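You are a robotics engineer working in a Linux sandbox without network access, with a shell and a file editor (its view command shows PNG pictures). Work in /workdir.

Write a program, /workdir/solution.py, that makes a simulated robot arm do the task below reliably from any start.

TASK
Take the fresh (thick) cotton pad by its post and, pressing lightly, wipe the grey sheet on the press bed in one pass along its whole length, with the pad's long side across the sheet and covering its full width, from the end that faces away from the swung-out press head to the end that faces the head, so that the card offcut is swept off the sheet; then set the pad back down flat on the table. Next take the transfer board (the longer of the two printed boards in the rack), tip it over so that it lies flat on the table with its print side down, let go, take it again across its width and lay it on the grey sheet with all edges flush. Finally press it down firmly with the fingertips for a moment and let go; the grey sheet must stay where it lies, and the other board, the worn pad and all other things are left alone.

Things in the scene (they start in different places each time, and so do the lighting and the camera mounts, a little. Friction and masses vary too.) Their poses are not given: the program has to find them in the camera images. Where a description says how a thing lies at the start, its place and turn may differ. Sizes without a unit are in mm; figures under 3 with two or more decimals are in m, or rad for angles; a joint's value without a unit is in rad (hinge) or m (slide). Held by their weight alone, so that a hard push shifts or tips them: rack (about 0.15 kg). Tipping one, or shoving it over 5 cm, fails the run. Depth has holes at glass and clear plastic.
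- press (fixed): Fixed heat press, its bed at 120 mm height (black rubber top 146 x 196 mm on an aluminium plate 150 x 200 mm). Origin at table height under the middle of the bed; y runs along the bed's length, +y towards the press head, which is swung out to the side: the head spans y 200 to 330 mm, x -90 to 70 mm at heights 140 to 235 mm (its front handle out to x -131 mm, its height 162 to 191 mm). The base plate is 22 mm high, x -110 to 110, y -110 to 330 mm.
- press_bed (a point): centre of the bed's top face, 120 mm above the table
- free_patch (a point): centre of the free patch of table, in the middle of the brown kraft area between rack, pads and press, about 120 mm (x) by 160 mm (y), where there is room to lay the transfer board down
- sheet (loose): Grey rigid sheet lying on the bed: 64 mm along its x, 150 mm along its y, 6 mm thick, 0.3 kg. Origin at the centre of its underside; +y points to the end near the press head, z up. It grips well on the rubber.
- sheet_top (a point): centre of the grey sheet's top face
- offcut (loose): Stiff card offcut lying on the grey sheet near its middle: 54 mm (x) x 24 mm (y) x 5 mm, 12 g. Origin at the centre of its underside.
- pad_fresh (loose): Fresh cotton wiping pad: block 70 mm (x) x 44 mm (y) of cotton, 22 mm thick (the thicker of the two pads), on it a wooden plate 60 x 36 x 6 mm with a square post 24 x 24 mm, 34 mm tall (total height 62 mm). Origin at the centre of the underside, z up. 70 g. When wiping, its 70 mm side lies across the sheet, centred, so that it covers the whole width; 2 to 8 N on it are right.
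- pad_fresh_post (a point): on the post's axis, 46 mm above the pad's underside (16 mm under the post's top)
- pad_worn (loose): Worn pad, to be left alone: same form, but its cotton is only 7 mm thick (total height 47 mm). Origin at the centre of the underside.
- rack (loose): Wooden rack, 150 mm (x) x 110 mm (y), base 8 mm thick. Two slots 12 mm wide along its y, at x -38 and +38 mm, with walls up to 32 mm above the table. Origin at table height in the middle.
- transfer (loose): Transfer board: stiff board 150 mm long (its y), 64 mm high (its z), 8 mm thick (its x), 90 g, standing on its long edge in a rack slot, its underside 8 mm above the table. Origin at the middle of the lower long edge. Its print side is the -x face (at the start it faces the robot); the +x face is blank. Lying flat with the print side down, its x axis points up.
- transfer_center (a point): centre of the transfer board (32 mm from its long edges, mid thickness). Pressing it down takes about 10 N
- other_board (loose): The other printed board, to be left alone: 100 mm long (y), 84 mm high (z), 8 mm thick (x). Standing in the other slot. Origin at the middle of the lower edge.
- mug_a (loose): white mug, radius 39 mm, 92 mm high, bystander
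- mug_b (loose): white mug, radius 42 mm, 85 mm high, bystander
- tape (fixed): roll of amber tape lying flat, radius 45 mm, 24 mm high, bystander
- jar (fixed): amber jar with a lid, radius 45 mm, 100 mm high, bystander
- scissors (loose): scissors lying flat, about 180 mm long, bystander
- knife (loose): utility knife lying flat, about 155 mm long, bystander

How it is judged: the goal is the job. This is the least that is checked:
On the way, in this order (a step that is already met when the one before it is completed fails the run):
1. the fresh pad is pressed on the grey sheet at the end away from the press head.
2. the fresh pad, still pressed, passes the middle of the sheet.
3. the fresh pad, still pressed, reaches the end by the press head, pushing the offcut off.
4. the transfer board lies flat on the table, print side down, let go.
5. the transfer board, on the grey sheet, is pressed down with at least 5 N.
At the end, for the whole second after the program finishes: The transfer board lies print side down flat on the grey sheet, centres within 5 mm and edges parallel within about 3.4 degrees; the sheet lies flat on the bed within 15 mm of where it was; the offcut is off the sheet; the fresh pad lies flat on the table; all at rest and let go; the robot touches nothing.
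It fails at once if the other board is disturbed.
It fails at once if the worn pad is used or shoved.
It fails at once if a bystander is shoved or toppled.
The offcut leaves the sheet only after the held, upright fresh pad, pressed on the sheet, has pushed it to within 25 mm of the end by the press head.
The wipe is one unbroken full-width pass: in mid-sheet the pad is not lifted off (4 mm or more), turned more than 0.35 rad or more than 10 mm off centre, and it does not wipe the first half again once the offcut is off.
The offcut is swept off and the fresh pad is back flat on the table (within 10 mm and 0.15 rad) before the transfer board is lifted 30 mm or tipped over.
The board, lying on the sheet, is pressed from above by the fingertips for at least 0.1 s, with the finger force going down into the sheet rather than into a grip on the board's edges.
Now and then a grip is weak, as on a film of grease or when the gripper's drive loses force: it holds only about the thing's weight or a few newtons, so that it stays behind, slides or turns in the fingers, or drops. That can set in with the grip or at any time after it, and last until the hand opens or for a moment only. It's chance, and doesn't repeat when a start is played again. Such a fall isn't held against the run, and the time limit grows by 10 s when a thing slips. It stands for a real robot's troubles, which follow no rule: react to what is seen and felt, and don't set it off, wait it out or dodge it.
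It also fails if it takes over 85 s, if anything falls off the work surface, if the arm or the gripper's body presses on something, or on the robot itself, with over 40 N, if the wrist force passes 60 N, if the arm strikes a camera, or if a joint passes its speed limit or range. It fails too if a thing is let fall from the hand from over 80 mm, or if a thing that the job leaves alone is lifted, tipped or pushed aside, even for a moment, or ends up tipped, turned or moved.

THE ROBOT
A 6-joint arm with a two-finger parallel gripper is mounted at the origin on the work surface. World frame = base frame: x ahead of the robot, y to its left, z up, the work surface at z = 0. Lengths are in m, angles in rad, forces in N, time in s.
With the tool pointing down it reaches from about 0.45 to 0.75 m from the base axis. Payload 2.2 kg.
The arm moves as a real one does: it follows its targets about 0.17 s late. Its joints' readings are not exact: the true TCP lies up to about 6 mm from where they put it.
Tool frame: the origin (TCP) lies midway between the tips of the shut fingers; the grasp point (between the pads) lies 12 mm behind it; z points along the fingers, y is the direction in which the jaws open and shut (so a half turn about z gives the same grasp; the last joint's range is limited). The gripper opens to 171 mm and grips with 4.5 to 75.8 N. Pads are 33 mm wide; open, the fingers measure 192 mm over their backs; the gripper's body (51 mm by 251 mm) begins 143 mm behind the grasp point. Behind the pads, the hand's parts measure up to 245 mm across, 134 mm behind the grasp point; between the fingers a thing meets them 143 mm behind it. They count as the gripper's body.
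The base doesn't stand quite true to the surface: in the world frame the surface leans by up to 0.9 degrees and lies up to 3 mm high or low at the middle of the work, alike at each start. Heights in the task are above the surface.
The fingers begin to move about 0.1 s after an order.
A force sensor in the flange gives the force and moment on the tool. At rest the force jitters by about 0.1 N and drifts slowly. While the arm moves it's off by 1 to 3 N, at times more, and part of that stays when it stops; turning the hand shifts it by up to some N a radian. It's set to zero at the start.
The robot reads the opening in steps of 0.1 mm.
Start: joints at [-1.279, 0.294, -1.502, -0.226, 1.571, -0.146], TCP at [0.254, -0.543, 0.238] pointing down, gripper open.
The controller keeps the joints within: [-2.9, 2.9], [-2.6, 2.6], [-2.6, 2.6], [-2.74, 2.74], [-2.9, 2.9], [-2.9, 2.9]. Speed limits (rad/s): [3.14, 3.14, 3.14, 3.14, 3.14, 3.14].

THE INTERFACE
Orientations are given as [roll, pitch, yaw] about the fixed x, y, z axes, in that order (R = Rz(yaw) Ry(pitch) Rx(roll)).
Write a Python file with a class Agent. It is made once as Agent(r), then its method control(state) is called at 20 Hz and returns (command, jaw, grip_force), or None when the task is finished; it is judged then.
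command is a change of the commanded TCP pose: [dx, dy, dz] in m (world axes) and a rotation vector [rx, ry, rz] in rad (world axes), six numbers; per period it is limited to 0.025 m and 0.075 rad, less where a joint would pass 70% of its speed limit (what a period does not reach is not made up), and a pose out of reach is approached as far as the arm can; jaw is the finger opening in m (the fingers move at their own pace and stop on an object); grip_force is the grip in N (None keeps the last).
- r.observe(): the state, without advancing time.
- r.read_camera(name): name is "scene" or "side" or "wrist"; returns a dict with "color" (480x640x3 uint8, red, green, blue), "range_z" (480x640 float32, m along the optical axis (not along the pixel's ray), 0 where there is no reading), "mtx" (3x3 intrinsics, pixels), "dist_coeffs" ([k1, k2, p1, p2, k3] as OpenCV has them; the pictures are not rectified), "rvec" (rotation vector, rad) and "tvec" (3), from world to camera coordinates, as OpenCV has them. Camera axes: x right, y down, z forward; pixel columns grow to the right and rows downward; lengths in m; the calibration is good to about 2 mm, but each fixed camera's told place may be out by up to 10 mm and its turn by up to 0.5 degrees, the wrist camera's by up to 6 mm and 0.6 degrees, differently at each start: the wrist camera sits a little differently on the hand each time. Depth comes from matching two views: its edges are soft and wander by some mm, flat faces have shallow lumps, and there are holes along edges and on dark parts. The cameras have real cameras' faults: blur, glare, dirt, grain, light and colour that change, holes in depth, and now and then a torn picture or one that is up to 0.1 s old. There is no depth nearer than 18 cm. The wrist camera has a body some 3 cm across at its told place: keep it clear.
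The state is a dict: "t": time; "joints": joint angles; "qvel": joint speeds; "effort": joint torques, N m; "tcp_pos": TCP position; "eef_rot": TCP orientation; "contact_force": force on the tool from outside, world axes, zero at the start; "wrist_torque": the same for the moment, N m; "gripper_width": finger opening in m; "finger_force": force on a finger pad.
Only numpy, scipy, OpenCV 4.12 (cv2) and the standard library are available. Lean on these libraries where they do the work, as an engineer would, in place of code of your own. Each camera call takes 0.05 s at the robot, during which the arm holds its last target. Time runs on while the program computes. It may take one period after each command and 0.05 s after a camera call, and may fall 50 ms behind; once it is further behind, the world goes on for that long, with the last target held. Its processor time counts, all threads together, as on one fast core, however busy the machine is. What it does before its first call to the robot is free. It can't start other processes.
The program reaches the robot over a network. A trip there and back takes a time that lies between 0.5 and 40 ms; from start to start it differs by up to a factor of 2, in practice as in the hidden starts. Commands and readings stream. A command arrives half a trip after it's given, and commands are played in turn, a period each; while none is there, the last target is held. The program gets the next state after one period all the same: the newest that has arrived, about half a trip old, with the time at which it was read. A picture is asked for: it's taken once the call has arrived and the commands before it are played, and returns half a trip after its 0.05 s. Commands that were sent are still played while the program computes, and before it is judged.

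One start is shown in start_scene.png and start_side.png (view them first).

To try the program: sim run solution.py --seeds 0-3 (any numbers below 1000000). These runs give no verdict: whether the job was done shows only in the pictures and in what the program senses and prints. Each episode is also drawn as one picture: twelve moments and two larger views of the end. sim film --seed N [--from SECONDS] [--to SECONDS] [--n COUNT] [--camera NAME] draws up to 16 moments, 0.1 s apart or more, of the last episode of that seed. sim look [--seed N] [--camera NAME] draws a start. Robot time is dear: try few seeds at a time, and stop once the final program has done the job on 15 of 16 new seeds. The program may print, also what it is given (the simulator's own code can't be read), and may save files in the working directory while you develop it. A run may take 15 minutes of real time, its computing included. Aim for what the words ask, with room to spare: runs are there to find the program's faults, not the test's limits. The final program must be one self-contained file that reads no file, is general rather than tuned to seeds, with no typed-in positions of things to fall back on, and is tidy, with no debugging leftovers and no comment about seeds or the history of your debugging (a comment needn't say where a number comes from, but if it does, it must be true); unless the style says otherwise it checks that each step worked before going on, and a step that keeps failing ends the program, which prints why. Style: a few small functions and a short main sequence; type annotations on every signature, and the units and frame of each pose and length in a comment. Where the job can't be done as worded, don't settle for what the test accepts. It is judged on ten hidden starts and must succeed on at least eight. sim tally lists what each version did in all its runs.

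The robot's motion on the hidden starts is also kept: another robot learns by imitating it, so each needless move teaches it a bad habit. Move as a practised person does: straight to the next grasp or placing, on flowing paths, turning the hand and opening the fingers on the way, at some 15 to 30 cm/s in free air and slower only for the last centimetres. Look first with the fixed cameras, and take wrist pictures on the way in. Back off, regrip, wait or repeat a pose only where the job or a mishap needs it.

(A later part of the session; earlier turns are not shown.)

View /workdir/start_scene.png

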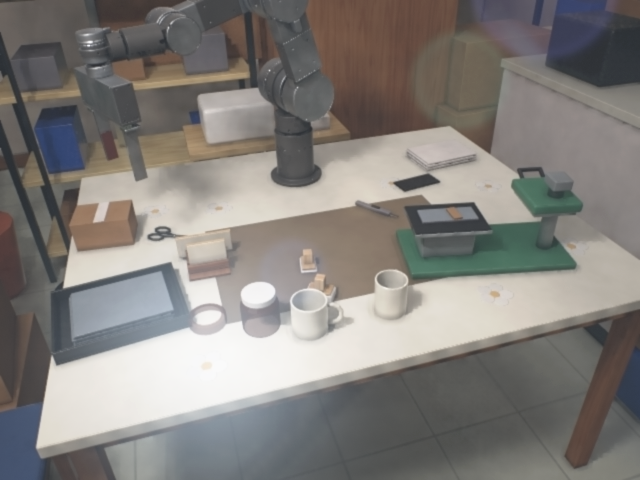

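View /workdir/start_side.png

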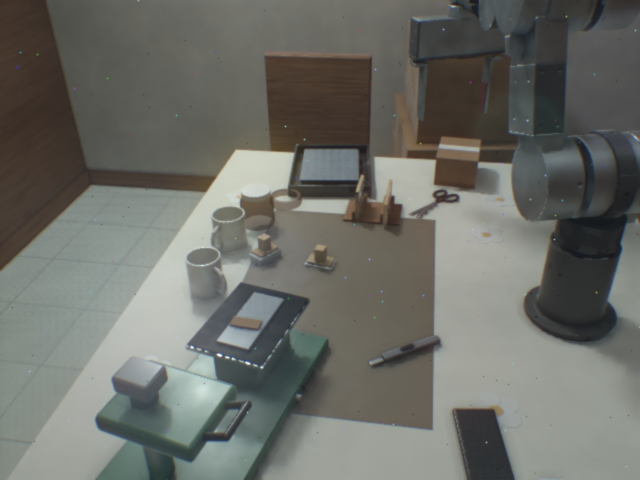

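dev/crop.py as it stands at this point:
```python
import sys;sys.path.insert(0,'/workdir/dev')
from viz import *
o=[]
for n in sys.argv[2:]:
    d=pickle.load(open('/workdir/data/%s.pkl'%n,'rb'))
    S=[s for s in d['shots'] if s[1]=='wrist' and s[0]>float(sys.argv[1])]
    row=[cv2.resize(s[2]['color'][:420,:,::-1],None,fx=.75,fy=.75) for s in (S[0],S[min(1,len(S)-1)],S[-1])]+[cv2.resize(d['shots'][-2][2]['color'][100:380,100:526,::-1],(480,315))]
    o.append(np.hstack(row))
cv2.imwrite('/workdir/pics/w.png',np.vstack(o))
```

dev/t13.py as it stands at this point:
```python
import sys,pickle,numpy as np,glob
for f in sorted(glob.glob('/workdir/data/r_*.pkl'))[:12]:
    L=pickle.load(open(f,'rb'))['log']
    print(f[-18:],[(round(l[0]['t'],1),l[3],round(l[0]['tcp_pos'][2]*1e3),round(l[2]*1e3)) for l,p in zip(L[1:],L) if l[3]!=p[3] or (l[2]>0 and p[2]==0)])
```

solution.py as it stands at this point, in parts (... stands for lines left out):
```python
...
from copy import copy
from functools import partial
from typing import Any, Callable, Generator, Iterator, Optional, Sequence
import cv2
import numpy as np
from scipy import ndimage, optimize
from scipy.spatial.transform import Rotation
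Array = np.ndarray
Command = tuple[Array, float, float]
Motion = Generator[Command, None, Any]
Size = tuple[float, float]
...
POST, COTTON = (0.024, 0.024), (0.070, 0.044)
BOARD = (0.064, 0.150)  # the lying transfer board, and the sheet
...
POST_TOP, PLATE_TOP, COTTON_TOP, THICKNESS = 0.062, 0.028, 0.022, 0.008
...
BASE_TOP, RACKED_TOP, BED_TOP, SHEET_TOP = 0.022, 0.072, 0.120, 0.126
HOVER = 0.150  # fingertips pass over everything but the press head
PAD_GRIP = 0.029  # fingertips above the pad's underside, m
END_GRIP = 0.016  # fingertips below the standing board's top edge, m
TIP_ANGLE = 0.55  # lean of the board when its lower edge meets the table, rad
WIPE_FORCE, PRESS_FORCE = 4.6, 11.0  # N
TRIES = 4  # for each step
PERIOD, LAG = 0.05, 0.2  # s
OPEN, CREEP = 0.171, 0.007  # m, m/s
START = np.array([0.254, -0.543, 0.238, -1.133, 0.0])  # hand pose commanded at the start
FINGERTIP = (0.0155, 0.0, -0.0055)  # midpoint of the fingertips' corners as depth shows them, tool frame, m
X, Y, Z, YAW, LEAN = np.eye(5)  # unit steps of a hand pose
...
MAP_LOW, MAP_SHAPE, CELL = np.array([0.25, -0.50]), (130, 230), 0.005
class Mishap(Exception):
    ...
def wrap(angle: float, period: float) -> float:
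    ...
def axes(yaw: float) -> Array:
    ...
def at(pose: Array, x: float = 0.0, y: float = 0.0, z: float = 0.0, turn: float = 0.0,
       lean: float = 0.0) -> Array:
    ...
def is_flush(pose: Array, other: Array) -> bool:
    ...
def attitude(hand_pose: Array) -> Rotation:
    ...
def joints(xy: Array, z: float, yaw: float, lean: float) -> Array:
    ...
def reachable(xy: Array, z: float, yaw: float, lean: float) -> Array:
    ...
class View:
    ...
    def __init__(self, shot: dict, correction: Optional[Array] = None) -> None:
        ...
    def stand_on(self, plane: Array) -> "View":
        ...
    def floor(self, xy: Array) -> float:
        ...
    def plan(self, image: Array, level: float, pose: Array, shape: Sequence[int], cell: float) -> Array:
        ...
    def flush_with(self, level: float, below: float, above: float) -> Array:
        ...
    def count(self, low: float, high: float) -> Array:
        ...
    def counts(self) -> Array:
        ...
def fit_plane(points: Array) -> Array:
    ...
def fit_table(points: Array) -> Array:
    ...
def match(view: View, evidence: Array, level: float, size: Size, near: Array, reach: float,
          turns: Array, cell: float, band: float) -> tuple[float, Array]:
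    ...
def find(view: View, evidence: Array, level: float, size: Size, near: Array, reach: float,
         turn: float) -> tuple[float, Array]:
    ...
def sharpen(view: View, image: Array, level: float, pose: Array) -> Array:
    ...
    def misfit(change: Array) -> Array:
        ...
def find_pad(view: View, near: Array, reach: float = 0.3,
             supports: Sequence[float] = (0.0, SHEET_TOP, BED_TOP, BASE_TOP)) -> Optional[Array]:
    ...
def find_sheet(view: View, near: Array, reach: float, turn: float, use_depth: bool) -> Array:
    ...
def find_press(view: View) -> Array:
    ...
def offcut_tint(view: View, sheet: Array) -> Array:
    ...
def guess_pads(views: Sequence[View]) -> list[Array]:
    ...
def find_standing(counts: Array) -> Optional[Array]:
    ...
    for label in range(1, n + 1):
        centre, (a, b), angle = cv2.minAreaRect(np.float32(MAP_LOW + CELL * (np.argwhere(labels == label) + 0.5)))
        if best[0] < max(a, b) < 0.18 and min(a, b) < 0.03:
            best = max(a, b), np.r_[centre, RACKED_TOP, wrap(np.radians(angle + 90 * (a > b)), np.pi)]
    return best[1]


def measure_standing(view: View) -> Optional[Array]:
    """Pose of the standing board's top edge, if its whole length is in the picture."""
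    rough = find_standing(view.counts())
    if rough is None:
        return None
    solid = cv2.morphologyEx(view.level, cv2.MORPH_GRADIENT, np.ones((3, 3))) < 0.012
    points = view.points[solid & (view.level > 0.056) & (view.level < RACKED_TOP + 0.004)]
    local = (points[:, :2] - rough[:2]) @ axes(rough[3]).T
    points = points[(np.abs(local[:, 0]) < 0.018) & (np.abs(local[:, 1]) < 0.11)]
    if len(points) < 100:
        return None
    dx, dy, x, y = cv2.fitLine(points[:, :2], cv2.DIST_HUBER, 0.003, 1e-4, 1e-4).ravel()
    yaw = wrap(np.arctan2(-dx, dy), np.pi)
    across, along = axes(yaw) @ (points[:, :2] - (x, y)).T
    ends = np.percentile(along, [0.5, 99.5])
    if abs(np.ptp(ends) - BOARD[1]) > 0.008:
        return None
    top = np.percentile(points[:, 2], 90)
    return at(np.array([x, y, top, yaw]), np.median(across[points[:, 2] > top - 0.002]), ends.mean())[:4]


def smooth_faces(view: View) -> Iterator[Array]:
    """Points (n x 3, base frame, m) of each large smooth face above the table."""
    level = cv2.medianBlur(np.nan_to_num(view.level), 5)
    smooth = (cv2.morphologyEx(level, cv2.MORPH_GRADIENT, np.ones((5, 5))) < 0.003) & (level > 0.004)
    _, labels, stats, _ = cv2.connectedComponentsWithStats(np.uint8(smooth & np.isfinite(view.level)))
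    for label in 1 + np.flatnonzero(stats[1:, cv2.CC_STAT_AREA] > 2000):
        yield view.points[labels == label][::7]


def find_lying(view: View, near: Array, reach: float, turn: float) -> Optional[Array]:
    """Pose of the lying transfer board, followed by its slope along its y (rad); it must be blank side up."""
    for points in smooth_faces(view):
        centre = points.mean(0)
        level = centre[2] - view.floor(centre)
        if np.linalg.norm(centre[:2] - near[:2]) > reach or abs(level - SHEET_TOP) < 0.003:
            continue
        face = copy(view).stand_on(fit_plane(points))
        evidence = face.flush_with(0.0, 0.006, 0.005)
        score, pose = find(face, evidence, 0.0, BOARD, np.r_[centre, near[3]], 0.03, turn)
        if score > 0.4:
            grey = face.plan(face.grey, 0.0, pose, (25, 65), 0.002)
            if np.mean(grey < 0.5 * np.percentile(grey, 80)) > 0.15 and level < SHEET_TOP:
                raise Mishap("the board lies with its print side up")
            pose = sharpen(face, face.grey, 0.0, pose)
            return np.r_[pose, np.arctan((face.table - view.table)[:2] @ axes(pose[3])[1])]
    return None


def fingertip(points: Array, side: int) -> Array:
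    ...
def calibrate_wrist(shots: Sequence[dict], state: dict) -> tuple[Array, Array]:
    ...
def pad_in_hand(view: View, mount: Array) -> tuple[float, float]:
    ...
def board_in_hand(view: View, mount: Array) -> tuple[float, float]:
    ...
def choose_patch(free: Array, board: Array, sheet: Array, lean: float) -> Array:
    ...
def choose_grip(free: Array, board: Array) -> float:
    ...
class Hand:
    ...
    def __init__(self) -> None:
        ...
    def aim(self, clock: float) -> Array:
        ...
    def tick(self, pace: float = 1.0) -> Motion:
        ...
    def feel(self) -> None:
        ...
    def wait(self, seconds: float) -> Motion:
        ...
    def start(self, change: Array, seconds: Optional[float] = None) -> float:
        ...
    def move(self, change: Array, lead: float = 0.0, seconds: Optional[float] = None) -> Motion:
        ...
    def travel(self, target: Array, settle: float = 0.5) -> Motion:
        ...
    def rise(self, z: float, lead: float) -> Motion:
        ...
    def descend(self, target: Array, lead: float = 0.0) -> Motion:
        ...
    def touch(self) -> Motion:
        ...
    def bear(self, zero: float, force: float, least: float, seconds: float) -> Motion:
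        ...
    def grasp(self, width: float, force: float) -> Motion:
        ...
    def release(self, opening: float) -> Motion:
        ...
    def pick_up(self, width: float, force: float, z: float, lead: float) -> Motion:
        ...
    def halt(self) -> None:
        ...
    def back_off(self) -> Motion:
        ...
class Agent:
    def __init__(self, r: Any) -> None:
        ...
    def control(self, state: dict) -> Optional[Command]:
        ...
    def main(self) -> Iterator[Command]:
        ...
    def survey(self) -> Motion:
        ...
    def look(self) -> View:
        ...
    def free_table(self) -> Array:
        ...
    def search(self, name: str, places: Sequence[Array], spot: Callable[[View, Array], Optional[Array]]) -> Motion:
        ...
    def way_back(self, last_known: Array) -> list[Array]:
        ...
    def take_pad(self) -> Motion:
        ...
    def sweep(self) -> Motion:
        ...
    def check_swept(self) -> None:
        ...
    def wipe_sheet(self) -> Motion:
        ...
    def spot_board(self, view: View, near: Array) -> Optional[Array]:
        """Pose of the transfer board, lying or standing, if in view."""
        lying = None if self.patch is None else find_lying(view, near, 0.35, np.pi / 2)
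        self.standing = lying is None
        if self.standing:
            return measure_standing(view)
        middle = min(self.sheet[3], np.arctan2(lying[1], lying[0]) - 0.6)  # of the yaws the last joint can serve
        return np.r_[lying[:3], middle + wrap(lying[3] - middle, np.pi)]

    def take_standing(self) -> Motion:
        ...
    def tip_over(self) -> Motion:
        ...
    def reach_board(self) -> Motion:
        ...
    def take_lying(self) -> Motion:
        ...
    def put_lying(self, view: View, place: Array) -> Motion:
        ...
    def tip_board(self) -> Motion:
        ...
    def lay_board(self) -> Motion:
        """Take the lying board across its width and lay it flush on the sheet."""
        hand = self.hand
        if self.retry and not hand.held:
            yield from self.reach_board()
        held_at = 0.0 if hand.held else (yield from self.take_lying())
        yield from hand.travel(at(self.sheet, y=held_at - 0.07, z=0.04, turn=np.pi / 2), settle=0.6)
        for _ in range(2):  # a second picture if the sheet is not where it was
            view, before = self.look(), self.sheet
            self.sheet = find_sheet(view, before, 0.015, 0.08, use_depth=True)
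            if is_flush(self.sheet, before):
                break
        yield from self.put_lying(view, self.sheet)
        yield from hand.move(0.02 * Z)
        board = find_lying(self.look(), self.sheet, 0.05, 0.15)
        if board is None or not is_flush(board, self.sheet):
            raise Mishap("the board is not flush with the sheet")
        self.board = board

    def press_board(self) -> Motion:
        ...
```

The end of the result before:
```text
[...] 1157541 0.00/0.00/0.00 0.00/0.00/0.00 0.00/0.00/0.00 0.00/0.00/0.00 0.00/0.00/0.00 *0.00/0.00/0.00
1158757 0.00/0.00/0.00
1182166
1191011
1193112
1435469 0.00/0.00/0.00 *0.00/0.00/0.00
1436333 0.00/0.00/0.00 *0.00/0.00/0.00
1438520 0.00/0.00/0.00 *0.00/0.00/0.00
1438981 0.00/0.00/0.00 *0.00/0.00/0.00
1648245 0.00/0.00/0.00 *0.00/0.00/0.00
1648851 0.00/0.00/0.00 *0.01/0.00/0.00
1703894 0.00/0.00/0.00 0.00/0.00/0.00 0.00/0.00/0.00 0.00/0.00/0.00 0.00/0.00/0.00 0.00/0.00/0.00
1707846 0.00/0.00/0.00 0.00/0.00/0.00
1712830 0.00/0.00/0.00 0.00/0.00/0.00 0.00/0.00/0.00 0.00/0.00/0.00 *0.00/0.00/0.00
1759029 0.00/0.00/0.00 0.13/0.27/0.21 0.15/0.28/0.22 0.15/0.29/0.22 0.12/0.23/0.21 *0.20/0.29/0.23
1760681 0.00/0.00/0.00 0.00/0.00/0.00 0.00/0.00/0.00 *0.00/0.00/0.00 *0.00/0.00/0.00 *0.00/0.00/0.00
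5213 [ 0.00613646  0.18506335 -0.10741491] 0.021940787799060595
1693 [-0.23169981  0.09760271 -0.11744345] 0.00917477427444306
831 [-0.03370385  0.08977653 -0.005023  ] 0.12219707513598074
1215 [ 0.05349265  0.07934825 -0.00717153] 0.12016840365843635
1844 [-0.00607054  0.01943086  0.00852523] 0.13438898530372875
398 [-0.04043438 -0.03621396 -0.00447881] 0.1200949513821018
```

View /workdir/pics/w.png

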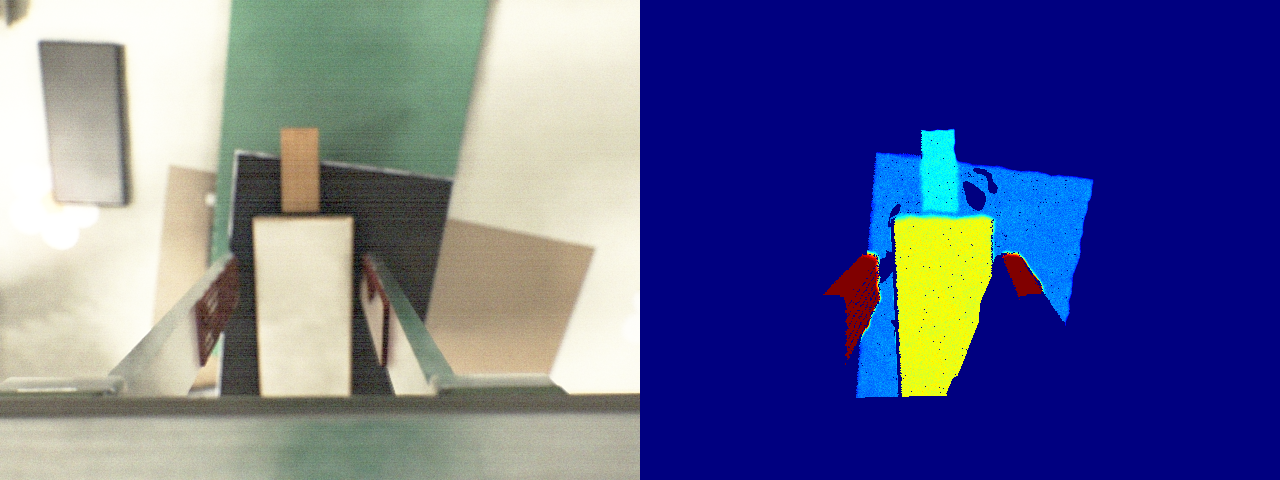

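```bash
cd /workdir && cp solution.py dev/v7.py && python3 - <<'E'
s=open('solution.py').read()
def rep(a,b):
    global s
    assert s.count(a)==1,(s.count(a),a)
    s=s.replace(a,b)
rep('''            if np.mean(grey < 0.5 * np.percentile(grey, 80)) > 0.15 and level < SHEET_TOP:
''','''            ink = cv2.morphologyEx(grey, cv2.MORPH_BLACKHAT, np.ones((11, 11)))
            if np.mean(ink > 0.25 * np.percentile(grey, 80)) > 0.11:
''')
rep('''    """Points (n x 3, base frame, m) of each large smooth face above the table."""
    level = cv2.medianBlur(np.nan_to_num(view.level), 5)
    smooth = (cv2.morphologyEx(level, cv2.MORPH_GRADIENT, np.ones((5, 5))) < 0.003) & (level > 0.004)
''','''    """Points (n x 3, base frame, m) of each large smooth face above the table, except brown ones."""
    level = cv2.medianBlur(np.nan_to_num(view.level), 5)
    smooth = (cv2.morphologyEx(level, cv2.MORPH_GRADIENT, np.ones((5, 5))) < 0.003) & (level > 0.004)
    smooth &= view.brown < 0.25
''')
rep('''        yield from hand.move(0.02 * Z)
''','''        yield from hand.move(at(self.sheet, z=0.021, turn=np.pi / 2) - hand.goal)
''')
open('solution.py','w').write(s)
E
cat > dev/t18.py <<'E'
import sys;sys.path.insert(0,'/workdir');sys.path.insert(0,'/workdir/dev')
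import solution as S, v7
from solution import *
import pickle,glob
for f in sorted(glob.glob('/workdir/data/r_*.pkl'))[3:]:
    d=pickle.load(open(f,'rb'));o=[];last=None
    if d['corr'] is None: continue
    N=[x for x in d['notes'] if x[1]=='find_lying']
    for x in N:
        s=[s for s in d['shots'] if s[1]=='wrist' and abs(s[0]-x[0])<1e-6][0]
        v=View(s[2],d['corr'])
        last=x[2] if x[2] is not None else last
        if last is None: continue
        near=last[:4].copy()
        try: p=find_lying(v,near,.06,.3)
        except Mishap as e: o.append('PRINT');continue
        lev=near[2]-v.floor(near)
        br=v.plan(v.brown,lev,near,(25,65),0.002)
        o.append('%s br%.2f'%('None' if p is None else '%.1f'%(1e3*np.linalg.norm((p[:4]-near)[:2])),np.percentile(br,95))+('' if x[2] is not None else '(was None)'))
    ms=[x for x in d['notes'] if x[1]=='measure_standing' and x[2] is not None]
    if ms:
        s=[s for s in d['shots'] if s[1]=='wrist' and abs(s[0]-ms[0][0])<1e-6][0];v=View(s[2],d['corr'])
        m=(np.linalg.norm(v.points[...,:2]-ms[0][2][:2],axis=2)<.08)&(np.abs(v.level-.008)<.0015)
        o.append('rack %.2f'%np.percentile(v.brown[m],25))
    print(f[-11:-4],*o,sep=' | ')
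E
python3 dev/t18.py
```

```text
9813143 | 0.5 br0.12 | 0.8 br0.12 | rack 0.20
9814167 | 0.8 br0.11 | 0.3 br0.11 | rack 0.26
9815667 | 0.3 br0.10 | 1.1 br0.11 | rack 0.34
9817634 | None br0.02 | 1.4 br0.10 | rack 0.25
9846105 | 0.9 br0.06 | 0.3 br0.10 | rack 0.32
9847487 | 0.5 br0.11 | 0.3 br0.11 | rack 0.32
9850836 | 0.3 br0.01 | 1.1 br0.03 | rack 0.08
9852092 | 0.5 br0.10 | 0.2 br0.10 | rack 0.09
0013124 | 0.0 br0.10 | 0.0 br0.10 | rack 0.21
0015237 | 0.0 br0.11 | 0.1 br0.12 | rack 0.17
0016461 | 0.1 br0.10 | 0.1 br0.10 | rack 0.28
0020694 | 0.0 br0.01 | 0.2 br0.02 | rack 0.14
0045413 | 0.1 br0.10 | 0.2 br0.10 | rack 0.33
0046686 | 0.1 br0.09 | 0.1 br0.09 | rack 0.34
0052985 | 0.0 br0.10 | 0.2 br0.10 | rack 0.32
0057592 | 0.1 br0.10 | 0.2 br0.10 | rack 0.29
0446409 | 0.0 br0.08 | 0.1 br0.08 | rack 0.32
0447339 | 0.0 br0.06 | 0.1 br0.03 | rack 0.26
0448843 | 0.1 br0.18 | 0.1 br0.19 | rack 0.36
0449438 | 0.0 br0.11 | 0.2 br0.11 | rack 0.25
0479146 | 0.0 br0.11 | 0.1 br0.10 | rack 0.15
0480540 | 0.0 br0.14 | 0.1 br0.15 | rack 0.39
0483146 | 0.0 br0.09 | 0.2 br0.08 | rack 0.25
0485141 | 0.0 br0.07 | 0.1 br0.07 | rack 0.23
1005162
1005644
1006935
1154494 | 0.0 br0.10 | None br0.20(was None) | 0.0 br0.07 | 0.1 br0.08 | 0.1 br0.09 | rack 0.26
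1157541 | 0.1 br0.13 | None br0.38(was None) | 0.0 br0.13 | 0.0 br0.13 | 0.0 br0.13 | 0.0 br0.13 | 0.1 br0.12 | rack 0.38
1158757 | 0.1 br0.14 | None br0.21(was None) | None br0.21(was None) | None br0.21(was None) | None br0.21(was None) | None br0.21(was None) | None br0.21(was None) | None br0.22(was None) | None br0.22(was None) | None br0.21(was None) | None br0.21(was None) | None br0.21(was None) | None br0.21(was None) | None br0.22(was None) | None br0.22(was None) | None br0.22(was None) | rack 0.38
1182166 | rack 0.38
1191011 | rack 0.36
1193112 | rack 0.28
1435469 | 0.0 br0.12 | 0.0 br0.13 | rack 0.38
1436333 | 0.0 br0.09 | 0.0 br0.09 | rack 0.26
1438520 | 0.0 br0.08 | 0.0 br0.09 | rack 0.31
1438981 | 0.0 br0.09 | 0.0 br0.10 | rack 0.30
1648245 | 0.0 br0.07 | 0.0 br0.07 | rack 0.10
1648851 | 0.0 br0.11 | 0.0 br0.12 | rack 0.31
1703894 | 0.0 br0.13 | 0.0 br0.13 | 0.1 br0.13 | 0.1 br0.13 | 0.0 br0.13 | 0.0 br0.13 | rack 0.39
1707846 | 0.0 br0.07 | None br0.05(was None) | None br0.03(was None) | None br0.04(was None) | None br0.04(was None) | None br0.03(was None) | None br0.04(was None) | None br0.04(was None) | None br0.03(was None) | 0.0 br0.04 | None br0.04(was None) | rack 0.29
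1712830 | 0.0 br0.12 | 0.0 br0.11 | 0.0 br0.12 | 0.0 br0.12 | 0.0 br0.11 | rack 0.36
1759029 | 0.0 br0.11 | None br0.33(was None) | PRINT | PRINT | PRINT | PRINT | PRINT | rack 0.39
1760681 | 0.0 br0.10 | None br0.21(was None) | 0.0 br0.09 | 0.0 br0.10 | None br0.16(was None) | 0.0 br0.08 | 0.0 br0.04 | 0.0 br0.09 | rack 0.26
```

```bash
cd /workdir && cat > dev/t19.py <<'E'
import sys;sys.path.insert(0,'/workdir');sys.path.insert(0,'/workdir/dev')
import solution as S, v7
from solution import *
import pickle,glob
np.set_printoptions(precision=3,suppress=True)
ims=[]
for n,k in (('1799221707846',1),('1799221707846',3),('1799219817634',0)):
    d=pickle.load(open(f'/workdir/data/r_{n}.pkl','rb'))
    N=[x for x in d['notes'] if x[1]=='find_lying'];near=N[0][2][:4]
    s=[s for s in d['shots'] if s[1]=='wrist' and abs(s[0]-N[k][0])<1e-6][0];v=View(s[2],d['corr'])
    print(n,near,v7.find_lying(v,near,.06,.3))
    for m in (S,v7):
      for p in m.smooth_faces(v):
        c=p.mean(0)
        if np.linalg.norm(c[:2]-near[:2])<.15:
            face=copy(v).stand_on(fit_plane(p))
            print('  ',m.__name__,len(p),c-near[:3],c[2]-v.floor(c),find(face,face.flush_with(0,.006,.005),0,BOARD,np.r_[c,near[3]],.03,.3))
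    level = cv2.medianBlur(np.nan_to_num(v.level), 5)
    sm = (cv2.morphologyEx(level, cv2.MORPH_GRADIENT, np.ones((5, 5))) < 0.003) & (level > 0.004)
    ims.append(np.hstack([s[2]['color'][...,::-1],cv2.applyColorMap(np.uint8(np.clip(np.nan_to_num(v.level+.005)/.025,0,1)*255),2),cv2.cvtColor(np.uint8(sm*np.isfinite(v.level))*255,8)]))
cv2.imwrite('/workdir/pics/w.png',np.vstack(ims))
E
python3 dev/t19.py
```

View /workdir/pics/w.png

```text
1799221707846 [ 0.622 -0.191  0.005 -0.245] None
   solution 900 [0.002 0.004 0.   ] 0.00782579626101006 (np.float64(0.3623978212412873), array([ 0.622, -0.188,  0.005, -0.252]))
   v7 916 [0.001 0.002 0.   ] 0.007810022704103372 (np.float64(0.36602202532420935), array([ 0.622, -0.188,  0.005, -0.252]))
   v7 413 [-0.076 -0.118  0.   ] 0.007402379263086066 (np.float64(0.17345023394975956), array([ 0.552, -0.334,  0.006, -0.098]))
1799221707846 [ 0.622 -0.191  0.005 -0.245] None
   solution 461 [-0.007  0.002  0.   ] 0.007856717519276126 (np.float64(0.36348664139686865), array([ 0.622, -0.189,  0.006, -0.245]))
   v7 568 [-0.008 -0.021  0.   ] 0.007831270524611187 (np.float64(0.3723102425991225), array([ 0.622, -0.189,  0.006, -0.245]))
   v7 287 [-0.076 -0.123  0.   ] 0.007221962082084138 (np.float64(0.20596808794639052), array([ 0.554, -0.334,  0.005, -0.105]))
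1799219817634 [ 0.605 -0.001  0.004  0.1  ] None
   solution 403 [-0.005  0.032 -0.001] 0.007703007199337251 (np.float64(0.35421001085118287), array([ 0.606, -0.001,  0.003,  0.107]))
   v7 403 [-0.005  0.032 -0.001] 0.007703007199337251 (np.float64(0.35421001085118287), array([ 0.606, -0.001,  0.003,  0.107]))
```

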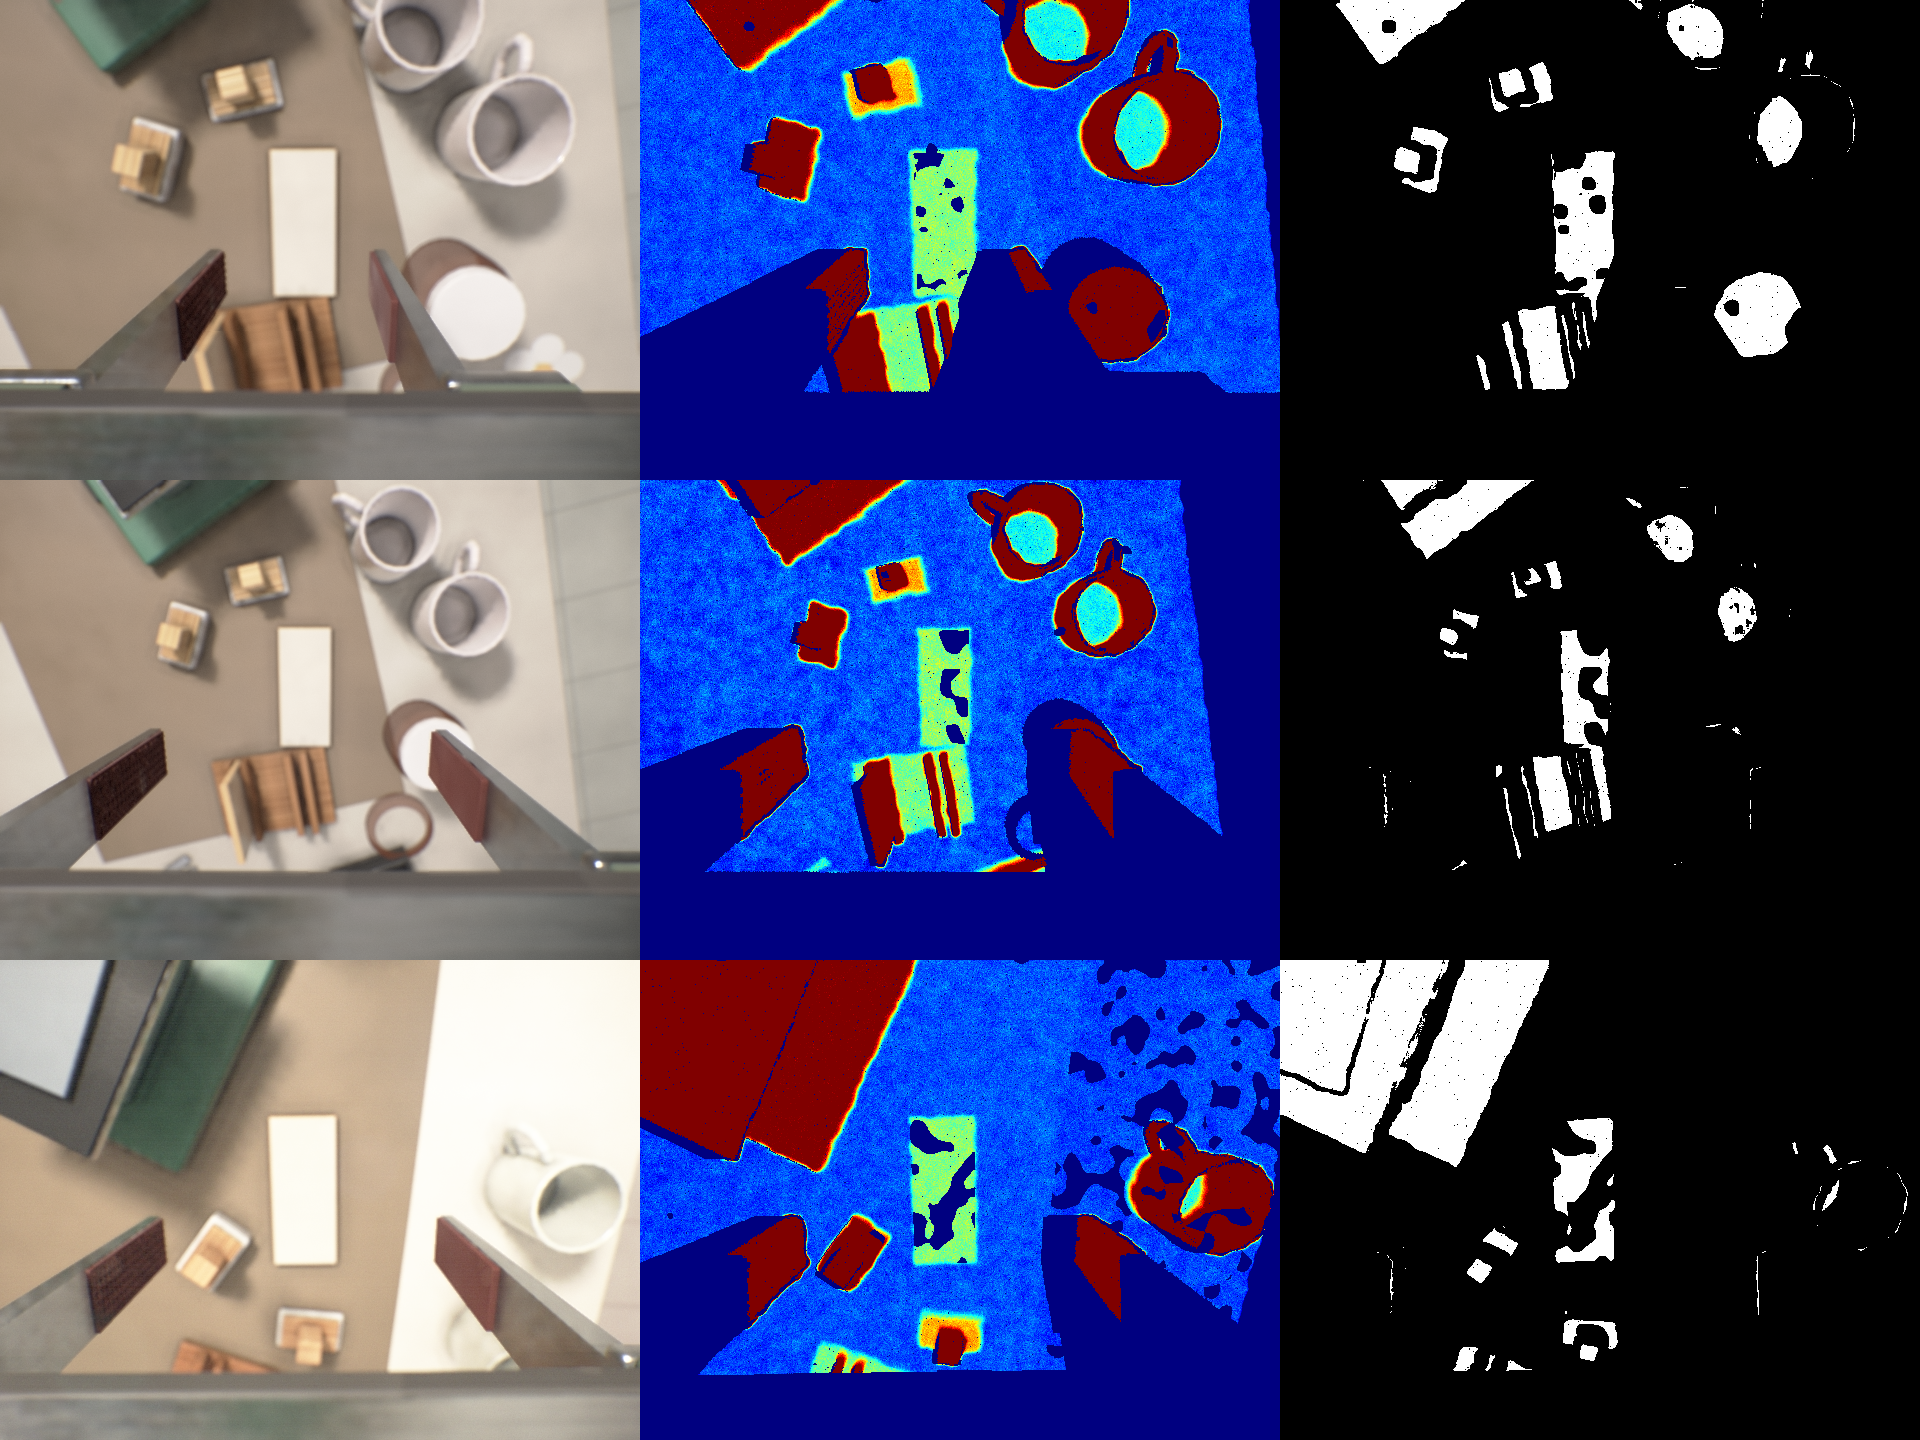

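```bash
cd /workdir && sed -i '/smooth &= view.brown < 0.25/d; s/ above the table, except brown ones\./ above the table./' solution.py && cat > dev/t20.py <<'E'
import sys;sys.path.insert(0,'/workdir');sys.path.insert(0,'/workdir/dev')
from solution import *
import pickle,glob,time
np.set_printoptions(precision=2,suppress=True,linewidth=200)
def faces(view):
    level = np.nan_to_num(view.level)
    level = np.where(np.isnan(view.level), cv2.morphologyEx(level, cv2.MORPH_CLOSE, np.ones((31, 31))), level)
    level = cv2.medianBlur(level, 5)
    smooth = (cv2.morphologyEx(level, cv2.MORPH_GRADIENT, np.ones((5, 5))) < 0.003) & (level > 0.004)
    _, labels, stats, _ = cv2.connectedComponentsWithStats(np.uint8(smooth))
    for label in 1 + np.flatnonzero(stats[1:, cv2.CC_STAT_AREA] > 2000):
        m=(labels == label)&np.isfinite(view.level)
        if m.sum()>1000: yield m
T,Fa=[],[]
for f in sorted(glob.glob('/workdir/data/r_*.pkl'))[3:]:
    d=pickle.load(open(f,'rb'));last=None
    if d['corr'] is None: continue
    N=[x for x in d['notes'] if x[1]=='find_lying']
    good=[x[2] for x in N if x[2] is not None]
    for x in N:
        s=[s for s in d['shots'] if s[1]=='wrist' and abs(s[0]-x[0])<1e-6][0]
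        v=View(s[2],d['corr'])
        if not good: continue
        for m in faces(v):
            p=v.points[m][::7];c=p.mean(0);lev=c[2]-v.floor(c)
            if abs(lev-SHEET_TOP)<.003 or np.linalg.norm(c[:2]-s[3]['tcp_pos'][:2])>.35: continue
            face=copy(v).stand_on(fit_plane(p));e=face.flush_with(0,.006,.005)
            g=np.median(v.grey[m]);alike=np.abs(v.grey-g)<.08*g
            e2=np.where(np.isnan(v.level)&alike,np.float32(1),e)
            yaw=min(good,key=lambda q:np.linalg.norm(q[:3]-c))
            isb=np.linalg.norm(yaw[:2]-c[:2])<.05 and abs(yaw[2]-c[2])<.004
            turn=.3 if isb else 1.57
            a,b=[find(face,ee,0,BOARD,np.r_[c,yaw[3]],.03,turn) for ee in (e,e2)]
            (T if isb else Fa).append((a[0],b[0],lev,np.linalg.norm(yaw[:2]-c[:2])*1e3,np.linalg.norm(b[1][:2]-yaw[:2])*1e3,int(f[-11:-4]),x[0],m.sum()))
T,Fa=np.array(T),np.array(Fa)
print(len(T));print(T[np.argsort(T[:,1])][:14]);print(np.median(T,0),T[:,3].max());print(len(Fa));print(Fa[np.argsort(-Fa[:,1])][:14])
E
python3 dev/t20.py
```

```text
107
[[      0.17       0.19       0.01      40.35      20.82 1760681.        27.76    2426.  ]
 [      0.25       0.32       0.01      34.12       0.82 1707846.        23.82    4035.  ]
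 [      0.34       0.36       0.01      32.28       0.92 1707846.        25.13    5038.  ]
 [      0.35       0.4        0.01      29.08       0.4  1707846.        25.88    5384.  ]
 [      0.35       0.4        0.01       2.03       1.51 1707846.        21.54    7121.  ]
 [      0.4        0.41       0.01       1.28       1.81 1154494.        29.26    4881.  ]
 [      0.41       0.41       0.01       7.89       0.44  447339.        25.07    7851.  ]
 [      0.37       0.41       0.01      20.34       2.19 1707846.        22.99    4360.  ]
 [      0.39       0.41       0.01      29.33       0.92 1707846.        25.51    5571.  ]
 [      0.37       0.42       0.01       6.25       0.51 1707846.        24.35    4106.  ]
 [      0.36       0.42       0.01       3.82       1.4  1707846.        28.      6146.  ]
 [      0.34       0.42       0.01      15.77       2.41 1707846.        22.32    6455.  ]
 [      0.4        0.42       0.01       0.35       1.09 1707846.        19.66    6940.  ]
 [      0.42       0.42       0.01      16.84       1.01 1707846.        26.72    5673.  ]]
[      0.48       0.49       0.01       6.06       0.78 1648851.        27.25    8318.  ] 40.34703218381317
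338
[[      0.59       0.59       0.01     120.04     118.73 1158757.        30.76    5055.  ]
 [      0.58       0.58       0.01     121.87     118.63 1158757.        38.      5465.  ]
 [      0.56       0.57       0.01     119.78     118.62 1158757.        31.76    4886.  ]
 [      0.57       0.57       0.01     119.45     118.41 1158757.        37.46    5225.  ]
 [      0.56       0.56       0.01     118.83     117.79 1158757.        39.71    5053.  ]
 [      0.56       0.56       0.01     119.13     118.   1158757.        36.52    4972.  ]
 [      0.56       0.56       0.01     120.44     118.9  1158757.        38.71    5547.  ]
 [      0.56       0.56       0.01     116.21     116.37 1158757.        34.82    4618.  ]
 [      0.55       0.55       0.01     118.9      117.98 1158757.        32.46    4782.  ]
 [      0.55       0.55       0.01     117.35     116.88 1158757.        33.41    5158.  ]
 [      0.55       0.55       0.01     118.19     117.56 1158757.        40.4     4555.  ]
 [      0.54       0.54       0.01     118.31     116.91 1158757.        35.81    4855.  ]
 [      0.53       0.53       0.01     116.99     116.64 1158757.        41.34    4463.  ]
 [      0.53       0.53       0.01     116.25     116.4  1158757.        33.97    4873.  ]]
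```

```bash
cd /workdir && sed -i 's/print(Fa\[np.argsort(-Fa\[:,1\])\]\[:14\])/Fa=Fa[Fa[:,5]!=1158757];print(Fa[np.argsort(-Fa[:,1])][:25]*[1,1,1000,1,1,1,1,1])/' dev/t20.py && python3 dev/t20.py | tail -26
```

```text
338
[[      0.41       0.41     119.95      37.14      64.54 1712830.        34.92   19332.  ]
 [      0.41       0.41       9.16     252.28     255.03 1760681.        35.98   11847.  ]
 [      0.4        0.41     120.04      30.04      54.72 1154494.        29.26   12769.  ]
 [      0.4        0.4       21.29      68.65      80.95 9817634.        23.62   15318.  ]
 [      0.4        0.4      120.12      51.38      69.3   479146.        30.57   22989.  ]
 [      0.39       0.38      21.44     269.62     257.96 1707846.        26.72    5457.  ]
 [      0.38       0.38       9.12     253.86     256.18 1760681.        37.52    9469.  ]
 [      0.38       0.38       9.17     253.04     255.28 1760681.        36.74    8592.  ]
 [      0.38       0.38      21.4       85.53      77.24 9815667.        24.37    9244.  ]
 [      0.38       0.38     119.14      46.45      73.84   45413.        31.47   19369.  ]
 [      0.38       0.38     119.79      51.95      74.62 1438981.        30.93   24318.  ]
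 [      0.37       0.38     119.58      54.35      62.39 1648851.        29.85   18974.  ]
 [      0.38       0.37      21.54      90.54      76.94  485141.        25.72    7513.  ]
 [      0.37       0.37      21.47      74.67      81.64 1759029.        25.15   12327.  ]
 [      0.36       0.37     120.95      43.93      68.2   449438.        29.48   21135.  ]
 [      0.37       0.37      21.58      98.29      95.82 1436333.        25.02    8858.  ]
 [      0.37       0.37     119.79      58.51      61.23 1438520.        30.08   16280.  ]
 [      0.37       0.37     120.12      56.78      60.91  480540.        27.11   15696.  ]
 [      0.38       0.37      21.48      99.31      92.29 1154494.        30.68   17977.  ]
 [      0.37       0.37      21.44      95.57      89.14 1648245.        25.57    8431.  ]
 [      0.37       0.37      21.47      78.24      78.54   46686.        22.46    9064.  ]
 [      0.37       0.37     120.58      53.67      77.96  447339.        31.81   24925.  ]
 [      0.36       0.37     119.9       63.51      72.51 9847487.        29.92   20823.  ]
 [      0.37       0.37      21.21      79.43      99.76   57592.        27.25   18000.  ]
 [      0.37       0.36      21.38     112.12     117.01 1760681.        23.64   11372.  ]]
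```

```bash
cd /workdir && python3 - <<'E'
s=open('dev/t20.py').read()
s=s.replace("x[0],m.sum()))","x[0],m.sum(),g/np.percentile(v.grey,70),np.mean(np.all(np.abs((p[:,:2]-b[1][:2])@axes(b[1][3]).T)<np.array(BOARD)/2+.003,axis=1))))")
s=s[:s.index("print(len(T))")]+"np.savez('/workdir/dev/tf.npz',T=T,F=Fa[Fa[:,5]!=1158757])\n"
open('dev/t20.py','w').write(s)
E
python3 dev/t20.py; python3 - <<'E'
import numpy as np
np.set_printoptions(precision=2,suppress=True,linewidth=200)
d=np.load('/workdir/dev/tf.npz');T,F=d['T'],d['F'];T[:,2]*=1e3;F[:,2]*=1e3
print(T[np.argsort(T[:,8])][:6]);print(T[np.argsort(T[:,9])][:8])
G=F[F[:,9]>.65];print(len(G));print(G[np.argsort(-G[:,1])][:14])
G=F[F[:,8]>.7];print(len(G));print(G[np.argsort(-G[:,1])][:14])
E
```

```text
[[      0.57       0.61     134.42       8.86       0.59  479146.        30.57   19146.         0.92       1.  ]
 [      0.37       0.43     134.38      20.72       0.62 1760681.        35.98   13255.         1.01       1.  ]
 [      0.53       0.57     134.55       9.92       0.22 9846105.        29.98   17833.         1.01       1.  ]
 [      0.67       0.68     134.38       2.95       0.87 1760681.        37.52   13195.         1.02       1.  ]
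 [      0.53       0.57     134.38       8.55       0.49 1154494.        36.06   17923.         1.02       1.  ]
 [      0.49       0.54     134.38       9.67       1.06 1760681.        41.6    18165.         1.03       1.  ]]
[[      0.34       0.36       7.84      32.28       0.92 1707846.        25.13    5038.         1.39       0.77]
 [      0.25       0.32       7.71      34.12       0.82 1707846.        23.82    4035.         1.4        0.78]
 [      0.35       0.4        7.8       29.08       0.4  1707846.        25.88    5384.         1.32       0.79]
 [      0.39       0.41       7.99      29.33       0.92 1707846.        25.51    5571.         1.38       0.8 ]
 [      0.37       0.41       7.76      20.34       2.19 1707846.        22.99    4360.         1.4        0.83]
 [      0.34       0.42       7.8       15.77       2.41 1707846.        22.32    6455.         1.43       0.83]
 [      0.42       0.42       7.88      16.84       1.01 1707846.        26.72    5673.         1.42       0.86]
 [      0.37       0.42       7.81       6.25       0.51 1707846.        24.35    4106.         1.38       0.89]]
208
[[      0.41       0.41     119.95      37.14      64.54 1712830.        34.92   19332.         0.28       0.66]
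 [      0.41       0.41       9.16     252.28     255.03 1760681.        35.98   11847.         0.8        0.94]
 [      0.4        0.41     120.04      30.04      54.72 1154494.        29.26   12769.         0.25       0.68]
 [      0.4        0.4       21.29      68.65      80.95 9817634.        23.62   15318.         0.37       0.79]
 [      0.4        0.4      120.12      51.38      69.3   479146.        30.57   22989.         0.4        0.66]
 [      0.39       0.38      21.44     269.62     257.96 1707846.        26.72    5457.         0.74       0.86]
 [      0.38       0.38       9.12     253.86     256.18 1760681.        37.52    9469.         0.76       0.95]
 [      0.38       0.38       9.17     253.04     255.28 1760681.        36.74    8592.         0.77       0.96]
 [      0.38       0.38      21.4       85.53      77.24 9815667.        24.37    9244.         0.56       0.87]
 [      0.38       0.38     119.79      51.95      74.62 1438981.        30.93   24318.         0.38       0.68]
 [      0.37       0.38     119.58      54.35      62.39 1648851.        29.85   18974.         0.28       0.74]
 [      0.38       0.37      21.54      90.54      76.94  485141.        25.72    7513.         0.56       1.  ]
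 [      0.36       0.37     120.95      43.93      68.2   449438.        29.48   21135.         0.33       0.67]
 [      0.37       0.37      21.58      98.29      95.82 1436333.        25.02    8858.         0.41       0.75]]
92
[[      0.41       0.41       9.16     252.28     255.03 1760681.        35.98   11847.         0.8        0.94]
 [      0.39       0.38      21.44     269.62     257.96 1707846.        26.72    5457.         0.74       0.86]
 [      0.38       0.38       9.12     253.86     256.18 1760681.        37.52    9469.         0.76       0.95]
 [      0.38       0.38       9.17     253.04     255.28 1760681.        36.74    8592.         0.77       0.96]
 [      0.37       0.37      21.47      74.67      81.64 1759029.        25.15   12327.         0.74       0.59]
 [      0.37       0.37      21.47      78.24      78.54   46686.        22.46    9064.         0.71       0.62]
 [      0.36       0.36      39.32     339.14     323.11 1707846.        25.13   10871.         0.92       0.68]
 [      0.35       0.35      39.29     339.34     323.31 1707846.        25.88   10924.         0.92       0.68]
 [      0.35       0.35      39.29     339.31     323.36 1707846.        25.51   10878.         0.92       0.68]
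 [      0.35       0.35      21.54      82.01      75.08 1759029.        30.18    4297.         0.74       0.75]
 [      0.35       0.35      39.11     464.64     447.38 9850836.        16.57   13464.         1.01       0.68]
 [      0.33       0.33      21.49     300.28     311.47 1707846.        25.51    1888.         1.23       0.96]
 [      0.33       0.33      21.18     299.58     312.1  1707846.        25.13    1925.         1.23       0.96]
 [      0.33       0.33      21.27     300.69     311.61 1707846.        25.88    1769.         1.2        0.96]]
```

```bash
cd /workdir && python3 - <<'E'
s=open('dev/t20.py').read()
s=s.replace("e2=np.where(np.isnan(v.level)&alike,np.float32(1),e)","e2=np.float32(e+np.clip(10*v.grey/g-8,-1,1))/2")
open('dev/t20.py','w').write(s)
E
python3 dev/t20.py; python3 - <<'E'
import numpy as np
np.set_printoptions(precision=2,suppress=True,linewidth=200)
d=np.load('/workdir/dev/tf.npz');T,F=d['T'],d['F'];T[:,2]*=1e3;F[:,2]*=1e3
print(T[np.argsort(T[:,1])][:14]);print(np.median(T,0),np.sort(T[:,4])[-5:])
print(F[np.argsort(-F[:,1])][:14])
E
```

```text
[[      0.17       0.24       7.94      40.35       6.47 1760681.        27.76    2426.         1.13       1.  ]
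 [      0.41       0.4        7.94       7.89       0.77  447339.        25.07    7851.         1.04       1.  ]
 [      0.25       0.41       7.71      34.12       1.   1707846.        23.82    4035.         1.4        0.78]
 [      0.37       0.47     134.38      20.72       0.57 1760681.        35.98   13255.         1.01       1.  ]
 [      0.42       0.48       7.82       5.58       1.    483146.        24.34    8013.         1.41       1.  ]
 [      0.42       0.49       7.8        6.61       1.06  446409.        24.73    8003.         1.56       1.  ]
 [      0.34       0.5        7.84      32.28       1.62 1707846.        25.13    5038.         1.39       0.77]
 [      0.41       0.5        7.89       7.18       0.6  1157541.        25.43    7905.         1.12       1.  ]
 [      0.48       0.51       7.94       2.39       0.65   52985.        23.58    8512.         1.38       1.  ]
 [      0.5        0.51     134.45       9.96       0.15  480540.        27.11   18648.         1.56       1.  ]
 [      0.49       0.51     133.31      10.09       0.41   45413.        31.47   17785.         1.31       1.  ]
 [      0.52       0.51     133.59       9.97       0.52   20694.        32.1    18163.         1.59       1.  ]
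 [      0.42       0.51       7.85       7.52       0.37 1435469.        23.79    7986.         1.38       1.  ]
 [      0.5        0.51       7.92       2.73       0.81   15237.        23.5     8619.         1.35       1.  ]]
[      0.48       0.57       7.94       6.06       0.6  1648851.        27.25    8318.         1.38       1.  ] [2.9  2.99 3.01 3.2  6.47]
[[      0.35       0.36      39.11     464.64     448.65 9850836.        16.57   13464.         1.01       0.68]
 [      0.36       0.33      39.32     339.14     322.8  1707846.        25.13   10871.         0.92       0.68]
 [      0.35       0.33      39.29     339.34     323.   1707846.        25.88   10924.         0.92       0.68]
 [      0.35       0.32      39.29     339.31     322.97 1707846.        25.51   10878.         0.92       0.68]
 [      0.32       0.3       39.2      425.13     437.96   20694.        18.99    5607.         0.96       0.99]
 [      0.33       0.28      21.18     299.58     311.76 1707846.        25.13    1925.         1.23       0.96]
 [      0.33       0.28      21.49     300.28     311.29 1707846.        25.51    1888.         1.23       0.96]
 [      0.25       0.28      21.27      91.71      82.83 9814167.        24.33    8250.         0.71       0.91]
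 [      0.33       0.28      21.27     300.69     311.45 1707846.        25.88    1769.         1.2        0.96]
 [      0.2        0.27      21.64     158.42     141.59 9815667.        30.01   23331.         0.67       0.48]
 [      0.37       0.26      21.58      98.29      97.15 1436333.        25.02    8858.         0.41       0.75]
 [      0.38       0.25      21.54      90.54      76.51  485141.        25.72    7513.         0.56       1.  ]
 [      0.38       0.25      21.4       85.53      76.6  9815667.        24.37    9244.         0.56       0.87]
 [      0.35       0.25      21.48     244.99     249.67 1707846.        23.82    6406.         0.47       0.75]]
```

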